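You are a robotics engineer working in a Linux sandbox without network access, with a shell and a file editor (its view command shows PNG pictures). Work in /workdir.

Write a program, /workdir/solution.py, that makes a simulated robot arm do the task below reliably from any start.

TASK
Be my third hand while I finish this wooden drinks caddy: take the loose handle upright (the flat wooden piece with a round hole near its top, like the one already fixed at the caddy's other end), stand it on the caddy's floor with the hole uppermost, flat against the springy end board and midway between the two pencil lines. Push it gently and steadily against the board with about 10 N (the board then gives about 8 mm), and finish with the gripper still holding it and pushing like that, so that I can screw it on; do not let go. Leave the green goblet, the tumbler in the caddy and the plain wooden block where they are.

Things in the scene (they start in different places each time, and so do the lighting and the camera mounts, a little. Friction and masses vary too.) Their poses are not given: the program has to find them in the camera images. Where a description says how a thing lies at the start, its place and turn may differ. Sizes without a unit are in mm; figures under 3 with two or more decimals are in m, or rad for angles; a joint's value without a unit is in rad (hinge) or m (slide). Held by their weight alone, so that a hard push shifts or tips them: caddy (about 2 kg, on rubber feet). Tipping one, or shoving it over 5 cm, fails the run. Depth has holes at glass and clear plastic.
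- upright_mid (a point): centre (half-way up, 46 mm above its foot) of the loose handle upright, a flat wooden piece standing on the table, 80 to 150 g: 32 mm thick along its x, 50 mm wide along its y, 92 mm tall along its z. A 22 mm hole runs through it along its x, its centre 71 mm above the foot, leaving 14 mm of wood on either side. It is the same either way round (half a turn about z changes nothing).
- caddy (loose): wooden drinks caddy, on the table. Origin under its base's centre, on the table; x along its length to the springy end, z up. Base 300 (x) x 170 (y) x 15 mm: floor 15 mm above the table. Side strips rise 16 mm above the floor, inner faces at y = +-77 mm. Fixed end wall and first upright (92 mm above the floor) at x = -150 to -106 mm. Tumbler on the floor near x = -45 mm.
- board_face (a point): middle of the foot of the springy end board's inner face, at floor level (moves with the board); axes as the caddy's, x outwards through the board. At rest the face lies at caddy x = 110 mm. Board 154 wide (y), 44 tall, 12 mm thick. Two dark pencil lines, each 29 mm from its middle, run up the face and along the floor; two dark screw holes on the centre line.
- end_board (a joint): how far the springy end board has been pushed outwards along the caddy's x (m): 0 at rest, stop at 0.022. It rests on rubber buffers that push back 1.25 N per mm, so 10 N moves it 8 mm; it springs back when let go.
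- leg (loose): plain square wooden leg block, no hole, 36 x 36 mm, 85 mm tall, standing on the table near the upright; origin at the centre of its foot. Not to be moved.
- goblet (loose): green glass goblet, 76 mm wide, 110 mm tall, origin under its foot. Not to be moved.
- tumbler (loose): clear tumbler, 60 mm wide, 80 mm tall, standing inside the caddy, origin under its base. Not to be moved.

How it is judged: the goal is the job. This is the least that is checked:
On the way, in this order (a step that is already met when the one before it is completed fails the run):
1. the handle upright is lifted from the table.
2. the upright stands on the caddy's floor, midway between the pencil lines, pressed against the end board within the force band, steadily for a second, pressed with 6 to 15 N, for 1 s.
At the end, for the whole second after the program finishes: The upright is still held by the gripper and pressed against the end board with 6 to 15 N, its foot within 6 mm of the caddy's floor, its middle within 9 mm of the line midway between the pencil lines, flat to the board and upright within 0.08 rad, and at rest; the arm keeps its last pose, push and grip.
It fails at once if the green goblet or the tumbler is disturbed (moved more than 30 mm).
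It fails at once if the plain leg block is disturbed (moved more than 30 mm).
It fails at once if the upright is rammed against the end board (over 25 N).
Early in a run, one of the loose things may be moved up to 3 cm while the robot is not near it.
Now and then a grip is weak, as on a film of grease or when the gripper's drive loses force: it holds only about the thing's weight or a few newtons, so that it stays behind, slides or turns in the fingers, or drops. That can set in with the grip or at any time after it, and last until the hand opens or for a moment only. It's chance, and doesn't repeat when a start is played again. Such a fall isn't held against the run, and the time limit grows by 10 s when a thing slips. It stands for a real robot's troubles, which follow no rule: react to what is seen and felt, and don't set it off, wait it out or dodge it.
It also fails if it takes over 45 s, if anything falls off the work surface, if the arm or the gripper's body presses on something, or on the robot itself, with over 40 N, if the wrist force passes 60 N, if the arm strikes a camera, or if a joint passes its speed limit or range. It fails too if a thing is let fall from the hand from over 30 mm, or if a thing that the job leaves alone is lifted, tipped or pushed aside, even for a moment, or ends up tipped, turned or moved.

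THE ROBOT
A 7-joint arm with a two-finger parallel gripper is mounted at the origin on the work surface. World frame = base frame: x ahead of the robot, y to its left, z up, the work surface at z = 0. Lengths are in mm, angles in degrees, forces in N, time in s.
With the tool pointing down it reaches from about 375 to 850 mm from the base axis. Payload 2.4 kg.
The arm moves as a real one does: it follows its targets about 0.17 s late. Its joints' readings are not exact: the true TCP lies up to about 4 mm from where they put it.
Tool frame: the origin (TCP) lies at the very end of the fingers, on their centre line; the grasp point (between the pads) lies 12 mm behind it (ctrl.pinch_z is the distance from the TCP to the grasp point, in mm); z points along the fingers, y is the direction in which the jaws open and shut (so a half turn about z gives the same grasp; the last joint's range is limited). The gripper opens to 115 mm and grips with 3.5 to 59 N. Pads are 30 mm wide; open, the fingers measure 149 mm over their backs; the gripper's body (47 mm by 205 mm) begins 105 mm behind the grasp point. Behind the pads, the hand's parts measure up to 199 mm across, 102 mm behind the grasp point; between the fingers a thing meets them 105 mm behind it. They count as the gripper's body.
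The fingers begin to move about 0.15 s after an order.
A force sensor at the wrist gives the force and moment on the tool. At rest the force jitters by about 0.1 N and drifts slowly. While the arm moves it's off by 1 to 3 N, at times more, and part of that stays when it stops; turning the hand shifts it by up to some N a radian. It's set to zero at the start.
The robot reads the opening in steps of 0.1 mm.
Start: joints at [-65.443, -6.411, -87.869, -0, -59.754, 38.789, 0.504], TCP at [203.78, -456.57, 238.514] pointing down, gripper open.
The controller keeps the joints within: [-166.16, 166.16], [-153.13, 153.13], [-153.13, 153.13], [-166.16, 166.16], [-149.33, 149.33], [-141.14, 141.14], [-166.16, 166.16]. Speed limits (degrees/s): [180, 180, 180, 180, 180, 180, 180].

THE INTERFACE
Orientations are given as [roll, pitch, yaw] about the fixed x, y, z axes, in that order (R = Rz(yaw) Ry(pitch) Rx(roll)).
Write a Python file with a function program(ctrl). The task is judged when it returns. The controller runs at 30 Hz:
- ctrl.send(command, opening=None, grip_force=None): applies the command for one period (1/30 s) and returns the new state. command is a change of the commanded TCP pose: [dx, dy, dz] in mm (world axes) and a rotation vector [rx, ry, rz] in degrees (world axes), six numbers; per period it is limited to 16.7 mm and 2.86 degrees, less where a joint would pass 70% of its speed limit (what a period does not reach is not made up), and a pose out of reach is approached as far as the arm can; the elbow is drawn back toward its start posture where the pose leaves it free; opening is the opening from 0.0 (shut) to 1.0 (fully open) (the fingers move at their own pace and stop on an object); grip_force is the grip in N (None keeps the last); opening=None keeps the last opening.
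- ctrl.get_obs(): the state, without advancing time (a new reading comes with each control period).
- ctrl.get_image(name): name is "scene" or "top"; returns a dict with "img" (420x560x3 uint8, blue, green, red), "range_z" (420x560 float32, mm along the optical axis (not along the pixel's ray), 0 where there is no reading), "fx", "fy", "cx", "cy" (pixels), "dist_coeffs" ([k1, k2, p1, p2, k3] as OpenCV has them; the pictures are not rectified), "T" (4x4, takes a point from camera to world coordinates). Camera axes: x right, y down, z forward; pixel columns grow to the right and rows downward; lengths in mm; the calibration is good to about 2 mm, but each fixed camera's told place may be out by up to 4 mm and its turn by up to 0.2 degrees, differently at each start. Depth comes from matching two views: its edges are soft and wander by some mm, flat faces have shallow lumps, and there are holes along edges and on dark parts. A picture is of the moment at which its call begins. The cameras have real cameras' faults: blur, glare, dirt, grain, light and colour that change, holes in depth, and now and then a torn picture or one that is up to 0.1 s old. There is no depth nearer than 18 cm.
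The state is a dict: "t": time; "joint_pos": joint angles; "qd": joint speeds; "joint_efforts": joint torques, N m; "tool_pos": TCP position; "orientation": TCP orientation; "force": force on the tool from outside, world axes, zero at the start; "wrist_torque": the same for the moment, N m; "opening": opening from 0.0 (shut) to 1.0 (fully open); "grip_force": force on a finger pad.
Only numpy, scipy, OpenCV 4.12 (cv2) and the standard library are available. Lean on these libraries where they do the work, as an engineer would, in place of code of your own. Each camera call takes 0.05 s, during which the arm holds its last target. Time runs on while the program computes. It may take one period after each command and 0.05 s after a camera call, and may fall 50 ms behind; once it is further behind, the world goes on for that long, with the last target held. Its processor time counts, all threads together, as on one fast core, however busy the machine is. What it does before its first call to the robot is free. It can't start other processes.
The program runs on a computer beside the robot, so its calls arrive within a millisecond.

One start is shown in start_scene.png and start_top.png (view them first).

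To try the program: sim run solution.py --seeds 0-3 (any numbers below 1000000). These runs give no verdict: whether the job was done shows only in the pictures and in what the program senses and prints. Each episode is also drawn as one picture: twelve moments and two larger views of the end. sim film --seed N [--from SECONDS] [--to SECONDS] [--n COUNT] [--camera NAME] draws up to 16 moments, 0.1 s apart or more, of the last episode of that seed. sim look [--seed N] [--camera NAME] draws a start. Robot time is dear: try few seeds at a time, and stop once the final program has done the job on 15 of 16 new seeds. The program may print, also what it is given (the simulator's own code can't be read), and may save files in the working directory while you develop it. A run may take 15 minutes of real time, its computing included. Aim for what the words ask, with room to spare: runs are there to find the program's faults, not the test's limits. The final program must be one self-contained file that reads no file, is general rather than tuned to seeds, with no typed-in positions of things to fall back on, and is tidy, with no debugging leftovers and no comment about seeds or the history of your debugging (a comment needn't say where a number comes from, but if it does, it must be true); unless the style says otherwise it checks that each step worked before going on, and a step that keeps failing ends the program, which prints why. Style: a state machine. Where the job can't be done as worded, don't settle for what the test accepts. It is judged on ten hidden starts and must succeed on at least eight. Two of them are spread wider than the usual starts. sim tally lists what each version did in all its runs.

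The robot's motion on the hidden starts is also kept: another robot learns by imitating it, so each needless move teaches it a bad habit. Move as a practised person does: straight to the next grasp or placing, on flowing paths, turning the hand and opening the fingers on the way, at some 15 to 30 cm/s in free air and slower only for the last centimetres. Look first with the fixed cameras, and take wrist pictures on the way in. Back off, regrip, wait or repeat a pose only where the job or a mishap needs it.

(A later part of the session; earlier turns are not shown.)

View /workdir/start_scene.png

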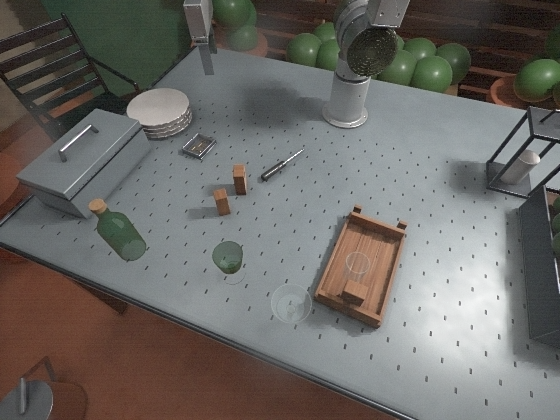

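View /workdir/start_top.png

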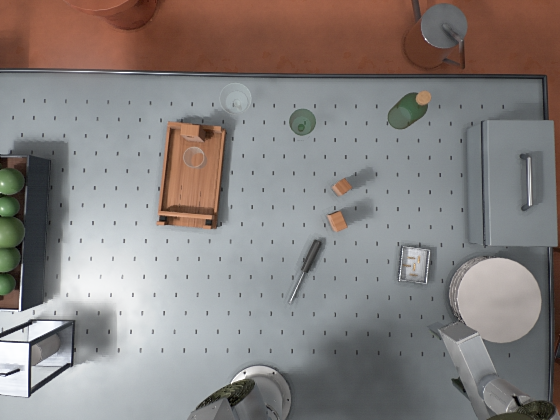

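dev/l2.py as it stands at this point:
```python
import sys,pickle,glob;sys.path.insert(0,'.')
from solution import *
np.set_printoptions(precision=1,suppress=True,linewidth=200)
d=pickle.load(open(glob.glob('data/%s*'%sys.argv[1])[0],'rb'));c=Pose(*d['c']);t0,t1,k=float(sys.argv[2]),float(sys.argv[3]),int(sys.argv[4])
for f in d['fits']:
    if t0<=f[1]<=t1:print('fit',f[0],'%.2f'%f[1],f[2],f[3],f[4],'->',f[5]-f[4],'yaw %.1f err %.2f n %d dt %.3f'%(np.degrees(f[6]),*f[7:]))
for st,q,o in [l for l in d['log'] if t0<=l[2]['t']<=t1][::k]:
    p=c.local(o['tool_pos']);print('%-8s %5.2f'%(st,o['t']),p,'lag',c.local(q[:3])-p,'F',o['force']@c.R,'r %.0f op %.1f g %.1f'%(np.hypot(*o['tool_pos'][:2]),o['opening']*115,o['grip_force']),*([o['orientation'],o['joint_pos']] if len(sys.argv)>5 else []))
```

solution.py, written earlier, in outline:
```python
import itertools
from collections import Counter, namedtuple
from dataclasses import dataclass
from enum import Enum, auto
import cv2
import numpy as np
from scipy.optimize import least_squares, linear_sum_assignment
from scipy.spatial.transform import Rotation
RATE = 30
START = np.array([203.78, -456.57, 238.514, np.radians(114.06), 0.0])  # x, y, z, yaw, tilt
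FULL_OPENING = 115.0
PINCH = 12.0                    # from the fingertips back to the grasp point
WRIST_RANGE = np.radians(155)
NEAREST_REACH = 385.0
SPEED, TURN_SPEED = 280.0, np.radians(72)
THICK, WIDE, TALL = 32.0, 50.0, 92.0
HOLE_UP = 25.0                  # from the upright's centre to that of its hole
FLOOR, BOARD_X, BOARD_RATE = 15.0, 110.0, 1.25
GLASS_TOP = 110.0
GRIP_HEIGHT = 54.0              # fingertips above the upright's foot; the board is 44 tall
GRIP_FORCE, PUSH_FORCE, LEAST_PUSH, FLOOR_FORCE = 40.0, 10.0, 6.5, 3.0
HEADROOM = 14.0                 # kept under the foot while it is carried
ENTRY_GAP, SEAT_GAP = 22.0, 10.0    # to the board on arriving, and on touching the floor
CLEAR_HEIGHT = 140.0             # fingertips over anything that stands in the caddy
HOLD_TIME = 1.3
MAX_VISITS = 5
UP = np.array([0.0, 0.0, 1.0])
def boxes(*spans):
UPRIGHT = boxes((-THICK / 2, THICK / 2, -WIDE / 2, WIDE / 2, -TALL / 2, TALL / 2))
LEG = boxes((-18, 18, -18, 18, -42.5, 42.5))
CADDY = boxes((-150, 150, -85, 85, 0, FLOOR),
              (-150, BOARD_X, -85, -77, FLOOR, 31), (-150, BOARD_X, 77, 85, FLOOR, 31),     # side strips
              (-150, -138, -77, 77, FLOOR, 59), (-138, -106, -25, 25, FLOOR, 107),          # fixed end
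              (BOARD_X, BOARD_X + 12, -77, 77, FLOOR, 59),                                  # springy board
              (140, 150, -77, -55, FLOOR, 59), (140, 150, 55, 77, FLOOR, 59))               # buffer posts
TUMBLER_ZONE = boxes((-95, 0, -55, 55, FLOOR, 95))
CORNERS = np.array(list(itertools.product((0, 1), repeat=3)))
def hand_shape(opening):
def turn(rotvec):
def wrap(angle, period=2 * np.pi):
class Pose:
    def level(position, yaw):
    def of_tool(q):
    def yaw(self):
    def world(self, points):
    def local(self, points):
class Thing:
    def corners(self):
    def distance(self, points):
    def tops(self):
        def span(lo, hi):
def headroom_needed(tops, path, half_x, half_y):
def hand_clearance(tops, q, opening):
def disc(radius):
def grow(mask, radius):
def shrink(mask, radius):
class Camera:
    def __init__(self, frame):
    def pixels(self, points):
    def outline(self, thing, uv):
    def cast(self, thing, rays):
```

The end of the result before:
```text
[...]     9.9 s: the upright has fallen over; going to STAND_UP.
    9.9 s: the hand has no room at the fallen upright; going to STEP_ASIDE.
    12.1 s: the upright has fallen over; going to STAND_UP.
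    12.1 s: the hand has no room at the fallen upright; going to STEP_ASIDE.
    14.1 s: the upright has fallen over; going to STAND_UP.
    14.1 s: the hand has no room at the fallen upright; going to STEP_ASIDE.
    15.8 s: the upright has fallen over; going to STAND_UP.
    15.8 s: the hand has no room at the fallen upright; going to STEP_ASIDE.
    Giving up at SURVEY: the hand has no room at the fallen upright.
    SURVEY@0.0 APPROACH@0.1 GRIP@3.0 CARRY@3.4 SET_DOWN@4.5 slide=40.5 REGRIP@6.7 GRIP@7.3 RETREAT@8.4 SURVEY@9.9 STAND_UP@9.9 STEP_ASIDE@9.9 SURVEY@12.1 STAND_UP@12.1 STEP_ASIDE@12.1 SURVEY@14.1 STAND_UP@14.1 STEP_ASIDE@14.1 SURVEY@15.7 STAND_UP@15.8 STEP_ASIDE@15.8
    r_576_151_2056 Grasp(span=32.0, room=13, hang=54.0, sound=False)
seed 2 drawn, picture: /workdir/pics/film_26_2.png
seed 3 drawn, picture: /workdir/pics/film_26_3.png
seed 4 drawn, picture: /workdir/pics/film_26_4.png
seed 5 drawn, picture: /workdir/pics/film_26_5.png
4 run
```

View /workdir/pics/film_26_2.png

```bash
cd /workdir; python3 dev/l2.py r_588_96_2063 4.5 7.2 2; python3 dev/l2.py r_576_151_2056 4.3 6 2;python3 dev/l2.py r_576_151_2056 9.8 12.3 100; python3 dev/l2.py r_577_54_2057 9.7 12.3 100
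cat > dev/fr.py <<'E'
import sys,pickle,glob;sys.path.insert(0,'.')
from solution import *
rows=[]
for nm in sys.argv[2:]:
    d=pickle.load(open(glob.glob('data/%s*'%nm)[0],'rb'));r=[]
    for st,n,o,f in d['frames']:
        if st in sys.argv[1].split(',') and o['t']>1:
            im=cv2.resize(f['img'][90:290,190:430] if n=='scene' else f['img'][110:310,170:410],None,fx=1.6,fy=1.6,interpolation=cv2.INTER_CUBIC);cv2.putText(im,'%s %.1f'%(st,o['t']),(3,14),0,.5,(0,255,255));r.append(im)
    r=(r+[r[0]*0]*5)[:5];rows.append(np.hstack(r))
cv2.imwrite('pics/fr.png',np.vstack(rows))
E
python3 dev/fr.py SET_DOWN,SURVEY r_588_96_2063 r_509_237_2061 r_577_54_2057 r_576_151_2056
```

View /workdir/pics/fr.png

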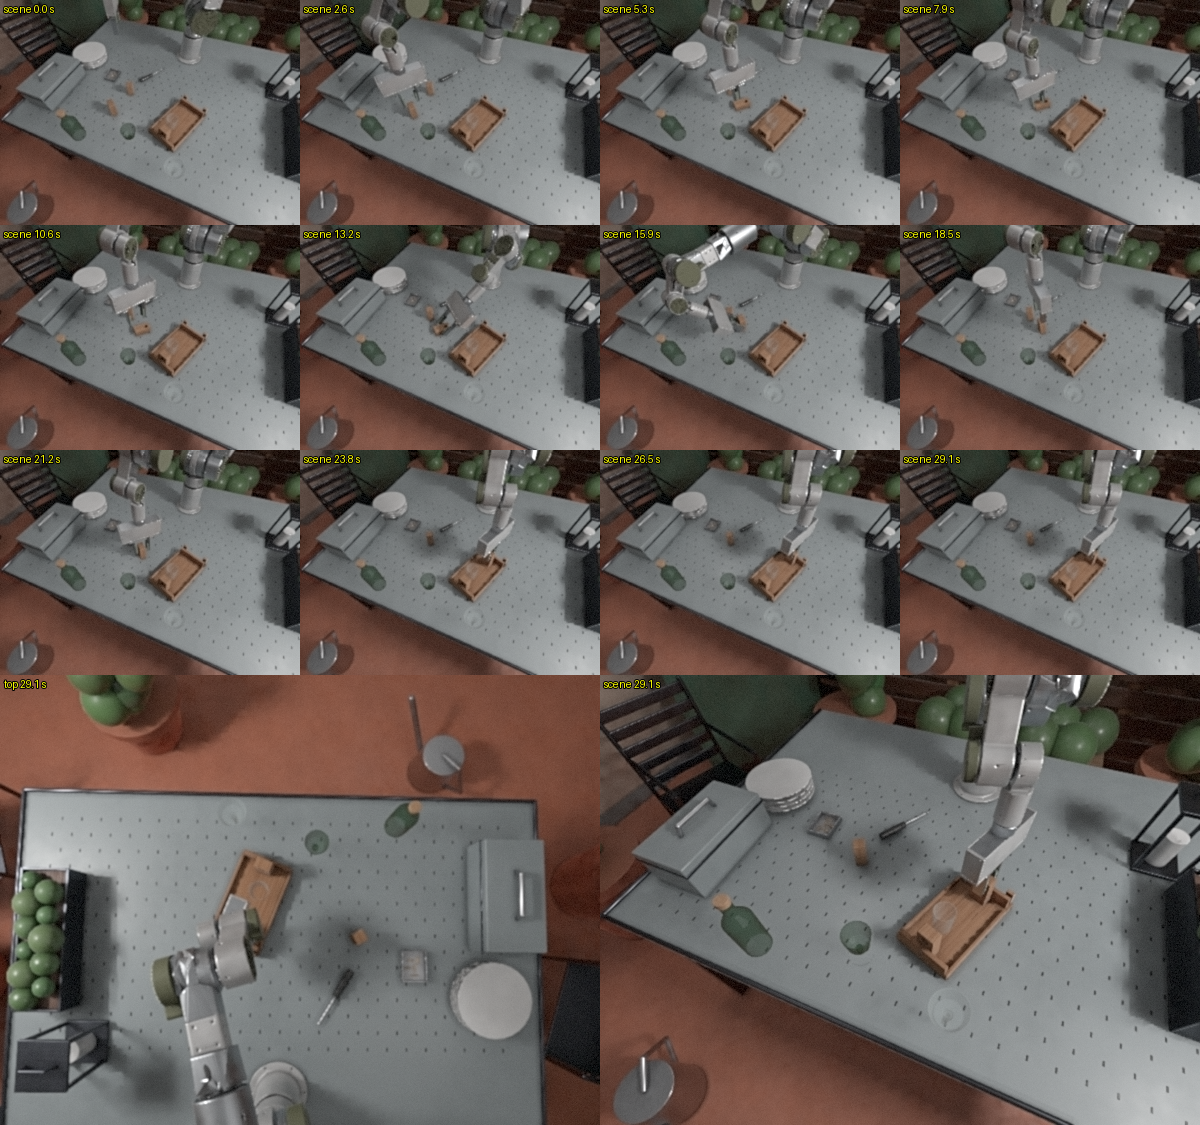

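```text
fit SET_DOWN 4.90 U 1 [ 599.2 -171.2  101.3] -> [  3.    0.3 -46.3] yaw -35.5 err 0.82 n 1027 dt 0.012
CARRY     4.50 [-189.3  294.8  105.8] lag [ 32.7 -16.3  -2.3] F [1.  0.6 0.1] r 703 op 31.7 g 40.0
CARRY     4.57 [-177.2  288.6  106.5] lag [ 35.8 -18.5  -2.9] F [-0.7  0.3 -1.9] r 691 op 31.7 g 40.0
CARRY     4.63 [-163.2  281.2  107. ] lag [ 36.8 -19.8  -3.5] F [ 0.4  1.3 -0.8] r 677 op 31.7 g 40.0
CARRY     4.70 [-148.9  272.9  107.9] lag [ 37.2 -20.5  -4.3] F [-0.   1.5 -0.6] r 663 op 31.7 g 40.0
CARRY     4.77 [-134.5  264.3  108.6] lag [ 37.  -21.3  -5. ] F [-0.2  0.2 -0.5] r 650 op 32.2 g 0.0
SET_DOWN  4.83 [-120.3  255.3  109.3] lag [ 32.5 -19.1  -5.7] F [-0.1  0.  -0.2] r 636 op 34.3 g 0.0
SET_DOWN  4.90 [-106.6  246.1  109.9] lag [ 23.  -12.9  -6.3] F [ 1.4  0.7 -0.7] r 623 op 34.4 g 0.0
SET_DOWN  5.02 [-91.3 235.5 110.7] lag [ 7.7 -2.3 -7.2] F [ 2.4 -0.4 -0.9] r 609 op 23.5 g 0.0
SET_DOWN  5.08 [-89.  233.7 110.1] lag [ 5.4 -0.5 -6.6] F [ 0.4  0.4 -0.5] r 607 op 15.5 g 0.0
SET_DOWN  5.15 [-87.1 233.5 107.8] lag [ 3.5 -0.3 -4.4] F [ 0.6  1.3 -0.5] r 605 op 7.4 g 0.0
SET_DOWN  5.22 [-85.1 233.7 105.6] lag [ 1.5 -0.5 -2.5] F [ 1.   1.1 -1.4] r 603 op 1.9 g 0.0
SET_DOWN  5.28 [-84.5 233.9 104.9] lag [ 0.9 -0.6 -2.6] F [ 0.9  1.1 -0.1] r 602 op 0.5 g 0.0
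SET_DOWN  5.35 [-84.9 233.8 104.7] lag [ 1.3 -0.5 -3.7] F [0.5 0.7 0.1] r 603 op 0.5 g 0.0
SET_DOWN  5.42 [-84.5 233.8 103.9] lag [ 0.9 -0.6 -4.5] F [ 1.2  0.7 -0. ] r 602 op 0.5 g 0.0
SET_DOWN  5.48 [-84.1 233.9 103. ] lag [ 0.4 -0.7 -5.6] F [ 1.   0.5 -0.4] r 602 op 0.5 g 0.0
SET_DOWN  5.55 [-83.8 233.9 102. ] lag [ 0.1 -0.6 -6.8] F [ 0.8  1.1 -0.1] r 602 op 0.5 g 0.0
SET_DOWN  5.62 [-83.5 233.7 100.3] lag [-0.2 -0.5 -7.3] F [0.6 0.8 0.4] r 601 op 0.5 g 0.0
SET_DOWN  5.68 [-83.1 233.6  97.5] lag [-0.5 -0.3 -6.7] F [ 0.1  0.9 -0.4] r 601 op 0.5 g 0.0
SET_DOWN  5.75 [-83.  233.6  94.6] lag [-0.6 -0.3 -6.1] F [ 0.2  1.2 -0.4] r 601 op 0.5 g 0.0
SET_DOWN  5.82 [-83.1 233.5  92. ] lag [-0.6 -0.3 -5.7] F [ 0.5  0.8 -0.5] r 601 op 0.5 g 0.0
SET_DOWN  5.88 [-83.3 233.4  89.6] lag [-0.4 -0.2 -5.5] F [ 0.   1.2 -0.3] r 601 op 0.5 g 0.0
SET_DOWN  5.95 [-83.4 233.4  87.2] lag [-0.3 -0.2 -5.4] F [ 0.9  0.7 -0.5] r 601 op 0.5 g 0.0
SET_DOWN  6.02 [-83.5 233.4  85. ] lag [-0.2 -0.2 -5.4] F [ 0.7  0.6 -0.5] r 601 op 0.5 g 0.0
SET_DOWN  6.08 [-83.5 233.4  82.7] lag [-0.1 -0.2 -5.3] F [ 0.9  0.9 -0.4] r 601 op 0.5 g 0.0
SET_DOWN  6.15 [-83.6 233.4  80.5] lag [-0.1 -0.2 -5.3] F [ 0.7  0.2 -0.4] r 602 op 0.5 g 0.0
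SET_DOWN  6.22 [-83.6 233.4  78.2] lag [-0.1 -0.2 -5.3] F [ 0.2  0.9 -0.3] r 602 op 0.5 g 0.0
SET_DOWN  6.28 [-83.6 233.4  76. ] lag [-0.  -0.1 -5.3] F [ 0.3  1.  -0.6] r 602 op 0.5 g 0.0
SET_DOWN  6.35 [-83.6 233.4  73.8] lag [ 0.  -0.1 -5.3] F [ 0.6  0.3 -0.3] r 602 op 0.5 g 0.0
SET_DOWN  6.42 [-83.7 233.4  71.5] lag [ 0.  -0.1 -5.3] F [ 0.4  0.8 -0.5] r 602 op 0.5 g 0.0
SET_DOWN  6.48 [-83.7 233.4  69.3] lag [ 0.  -0.1 -5.3] F [ 0.7  0.6 -0.3] r 602 op 0.5 g 0.0
SET_DOWN  6.55 [-83.7 233.4  67.1] lag [ 0.  -0.2 -5.3] F [ 0.2  0.7 -0.5] r 602 op 0.5 g 0.0
SET_DOWN  6.62 [-83.7 233.4  64.8] lag [ 0.  -0.1 -5.2] F [ 0.7  1.3 -0.7] r 602 op 0.5 g 0.0
SET_DOWN  6.68 [-83.7 233.4  62.6] lag [ 0.  -0.1 -4.8] F [ 0.7  0.7 -0.9] r 602 op 0.5 g 0.0
SET_DOWN  6.75 [-83.6 233.4  60.5] lag [-0.  -0.2 -4.1] F [-0.   0.3 -0.5] r 602 op 0.5 g 0.0
SET_DOWN  6.82 [-83.5 233.4  58.5] lag [-0.1 -0.1 -3.2] F [-0.2  0.2 -0.2] r 601 op 0.5 g 0.0
SET_DOWN  6.88 [-83.5 233.4  57. ] lag [-0.2 -0.2 -2.2] F [ 0.1  0.6 -0.1] r 601 op 0.5 g 0.0
SET_DOWN  6.95 [-83.5 233.4  55.8] lag [-0.2 -0.2 -1.2] F [ 0.5  0.6 -0.6] r 601 op 0.5 g 0.0
SET_DOWN  7.02 [-83.5 233.4  55.2] lag [-0.1 -0.2 -0.6] F [ 0.4  0.8 -0.1] r 602 op 0.5 g 0.0
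REGRIP    7.08 [-83.6 233.4  54.9] lag [-0.  -0.2 -0.3] F [ 0.8  0.7 -0.1] r 602 op 0.5 g 0.0
REGRIP    7.15 [-83.7 233.4  54.8] lag [ 0.1 -0.1 -0.2] F [ 0.7  0.7 -0. ] r 602 op 0.5 g 0.0
fit SET_DOWN 4.63 U 1 [ 537.3 -122.6  100. ] -> [  8.   -1.5 -40.5] yaw 43.3 err 0.97 n 1014 dt 0.016
CARRY     4.30 [-40.1 360.9 107.2] lag [ 14.8 -39.3  -3.7] F [ 1.4  1.6 -0. ] r 585 op 31.7 g 40.0
CARRY     4.37 [-34.6 345.2 107. ] lag [ 14.7 -41.1  -3.5] F [-1.3  0.9 -1.1] r 577 op 31.7 g 40.0
CARRY     4.43 [-29.5 328.4 107.4] lag [ 15.1 -41.7  -3.9] F [-0.6 -0.2 -0.7] r 570 op 31.7 g 40.0
CARRY     4.50 [-24.6 311.1 107.8] lag [ 15.6 -42.   -4.3] F [ 0.7  0.1 -0.7] r 563 op 32.2 g 0.0
SET_DOWN  4.57 [-19.5 293.6 108.2] lag [ 14.3 -36.7  -4.7] F [ 0.3 -0.3 -0.2] r 557 op 34.3 g 0.0
SET_DOWN  4.63 [-14.5 276.6 108.5] lag [ 10.8 -25.   -5. ] F [-0.6 -1.4 -1.2] r 551 op 34.3 g 0.0
SET_DOWN  4.75 [ -8.4 257.5 108.8] lag [ 4.7 -5.8 -5.4] F [ 1.1 -2.3 -0.1] r 545 op 23.5 g 0.0
SET_DOWN  4.82 [ -7.2 253.7 108.8] lag [ 3.6 -2.1 -5.3] F [ 0.6 -0.6 -1.2] r 544 op 15.5 g 0.0
SET_DOWN  4.88 [ -6.8 252.3 108.3] lag [ 3.2 -0.6 -4.9] F [ 0.8 -0.6 -0.5] r 543 op 7.4 g 0.0
SET_DOWN  4.95 [ -6. 252. 107.] lag [ 2.4 -0.4 -4. ] F [ 0.5 -0.3 -0.5] r 542 op 1.9 g 0.0
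SET_DOWN  5.02 [ -4.9 252.1 105.8] lag [ 1.2 -0.5 -3.6] F [ 0.4 -0.3 -0.6] r 541 op 0.5 g 0.0
SET_DOWN  5.08 [ -4.7 252.1 105.2] lag [ 1.1 -0.4 -4.2] F [ 0.  -0.5 -0.3] r 541 op 0.5 g 0.0
SET_DOWN  5.15 [ -4.4 252.1 104.4] lag [ 0.8 -0.5 -5.2] F [-0.  -0.5  0.3] r 541 op 0.5 g 0.0
SET_DOWN  5.22 [ -3.9 252.1 103.4] lag [ 0.3 -0.5 -6.2] F [-0.1  0.2  0.3] r 540 op 0.5 g 0.0
SET_DOWN  5.28 [ -3.5 252.1 102.2] lag [-0.2 -0.5 -7.2] F [-0.1  0.1  0.1] r 540 op 0.5 g 0.0
SET_DOWN  5.35 [ -3.3 252.2 100. ] lag [-0.4 -0.5 -7.3] F [-0.1 -0.3 -0.4] r 540 op 0.5 g 0.0
SET_DOWN  5.42 [ -3.2 252.1  97.1] lag [-0.5 -0.5 -6.7] F [-0.5 -0.1 -0.6] r 540 op 0.5 g 0.0
SET_DOWN  5.48 [ -3.1 252.2  94.3] lag [-0.5 -0.5 -6.2] F [-0.1  0.7 -1. ] r 540 op 0.5 g 0.0
SET_DOWN  5.55 [ -3.2 252.1  91.6] lag [-0.5 -0.5 -5.8] F [-0.6  0.3 -1. ] r 540 op 0.5 g 0.0
SET_DOWN  5.62 [ -3.3 252.   89.2] lag [-0.3 -0.3 -5.6] F [-0.2  0.6 -0.9] r 540 op 0.5 g 0.0
SET_DOWN  5.68 [ -3.4 251.8  86.8] lag [-0.2 -0.2 -5.5] F [-0.1  0.4 -0.3] r 540 op 0.5 g 0.0
SET_DOWN  5.75 [ -3.5 251.8  84.5] lag [-0.2 -0.2 -5.5] F [-0.2 -0.2 -0.2] r 540 op 0.5 g 0.0
SET_DOWN  5.82 [ -3.5 251.8  82.2] lag [-0.1 -0.1 -5.5] F [0.2 0.8 0.5] r 540 op 0.5 g 0.0
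SET_DOWN  5.88 [ -3.6 251.8  79.9] lag [-0.1 -0.1 -5.4] F [0.2 0.2 0.1] r 540 op 0.5 g 0.0
SET_DOWN  5.95 [ -3.6 251.8  77.6] lag [-0.  -0.1 -5.4] F [ 0.4  0.1 -0.2] r 540 op 0.5 g 0.0
fit SURVEY 9.92 C 2 [574.7 149.6   0. ] -> [1.5 1.9 0. ] yaw 169.0 err 0.67 n 2027 dt 0.035
fit SURVEY 9.92 U 2 [586.9 -80.1  16. ] -> [0.6 0.5 1. ] yaw -133.1 err 0.42 n 1807 dt 0.024
fit SURVEY 9.92 U 2 [586.9 -80.1  25. ] -> [ -0.2   0.6 -11.2] yaw 141.2 err 0.72 n 1790 dt 0.032
fit SURVEY 12.10 C 2 [576.2 151.5   0. ] -> [0.2 0.2 0. ] yaw 168.9 err 0.63 n 2159 dt 0.032
fit SURVEY 12.10 U 2 [587.9 -78.2  16. ] -> [-0.7 -1.4 -0.4] yaw -125.1 err 0.41 n 3598 dt 0.024
fit SURVEY 12.10 U 2 [587.9 -78.2  25. ] -> [ -1.2  -0.7 -13.3] yaw 141.6 err 1.10 n 3148 dt 0.032
RETREAT   9.80 [ -5.6 251.5 128.8] lag [ 1.9  0.1 10.9] F [-0.2  0.8  0.4] r 542 op 58.0 g 0.0
fit SURVEY 9.82 C 2 [575.4  53.4   0. ] -> [1.6 1.2 0. ] yaw -175.8 err 0.63 n 1838 dt 0.036
fit SURVEY 9.82 U 2 [ 631.4 -111.4   16. ] -> [ 1.2 -0.7 -1.8] yaw -55.0 err 0.40 n 1641 dt 0.028
fit SURVEY 9.82 U 2 [ 631.4 -111.4   25. ] -> [  2.2  -1.2 -11.9] yaw 128.0 err 0.67 n 1591 dt 0.032
fit SURVEY 11.99 C 2 [577.   54.6   0. ] -> [0.1 0.3 0. ] yaw -175.8 err 0.59 n 2078 dt 0.032
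fit SURVEY 11.99 U 2 [ 633.6 -113.    16. ] -> [ 0.2  1.2 -0.9] yaw -127.1 err 0.42 n 3533 dt 0.024
fit SURVEY 11.99 U 2 [ 633.6 -113.    25. ] -> [ -0.4   2.3 -11.7] yaw 123.5 err 0.66 n 3457 dt 0.040
RETREAT   9.70 [ 27.3 173.9 128.9] lag [ 2.  -0.5 10.8] F [0.5 0.3 0.4] r 575 op 58.0 g 0.0
```

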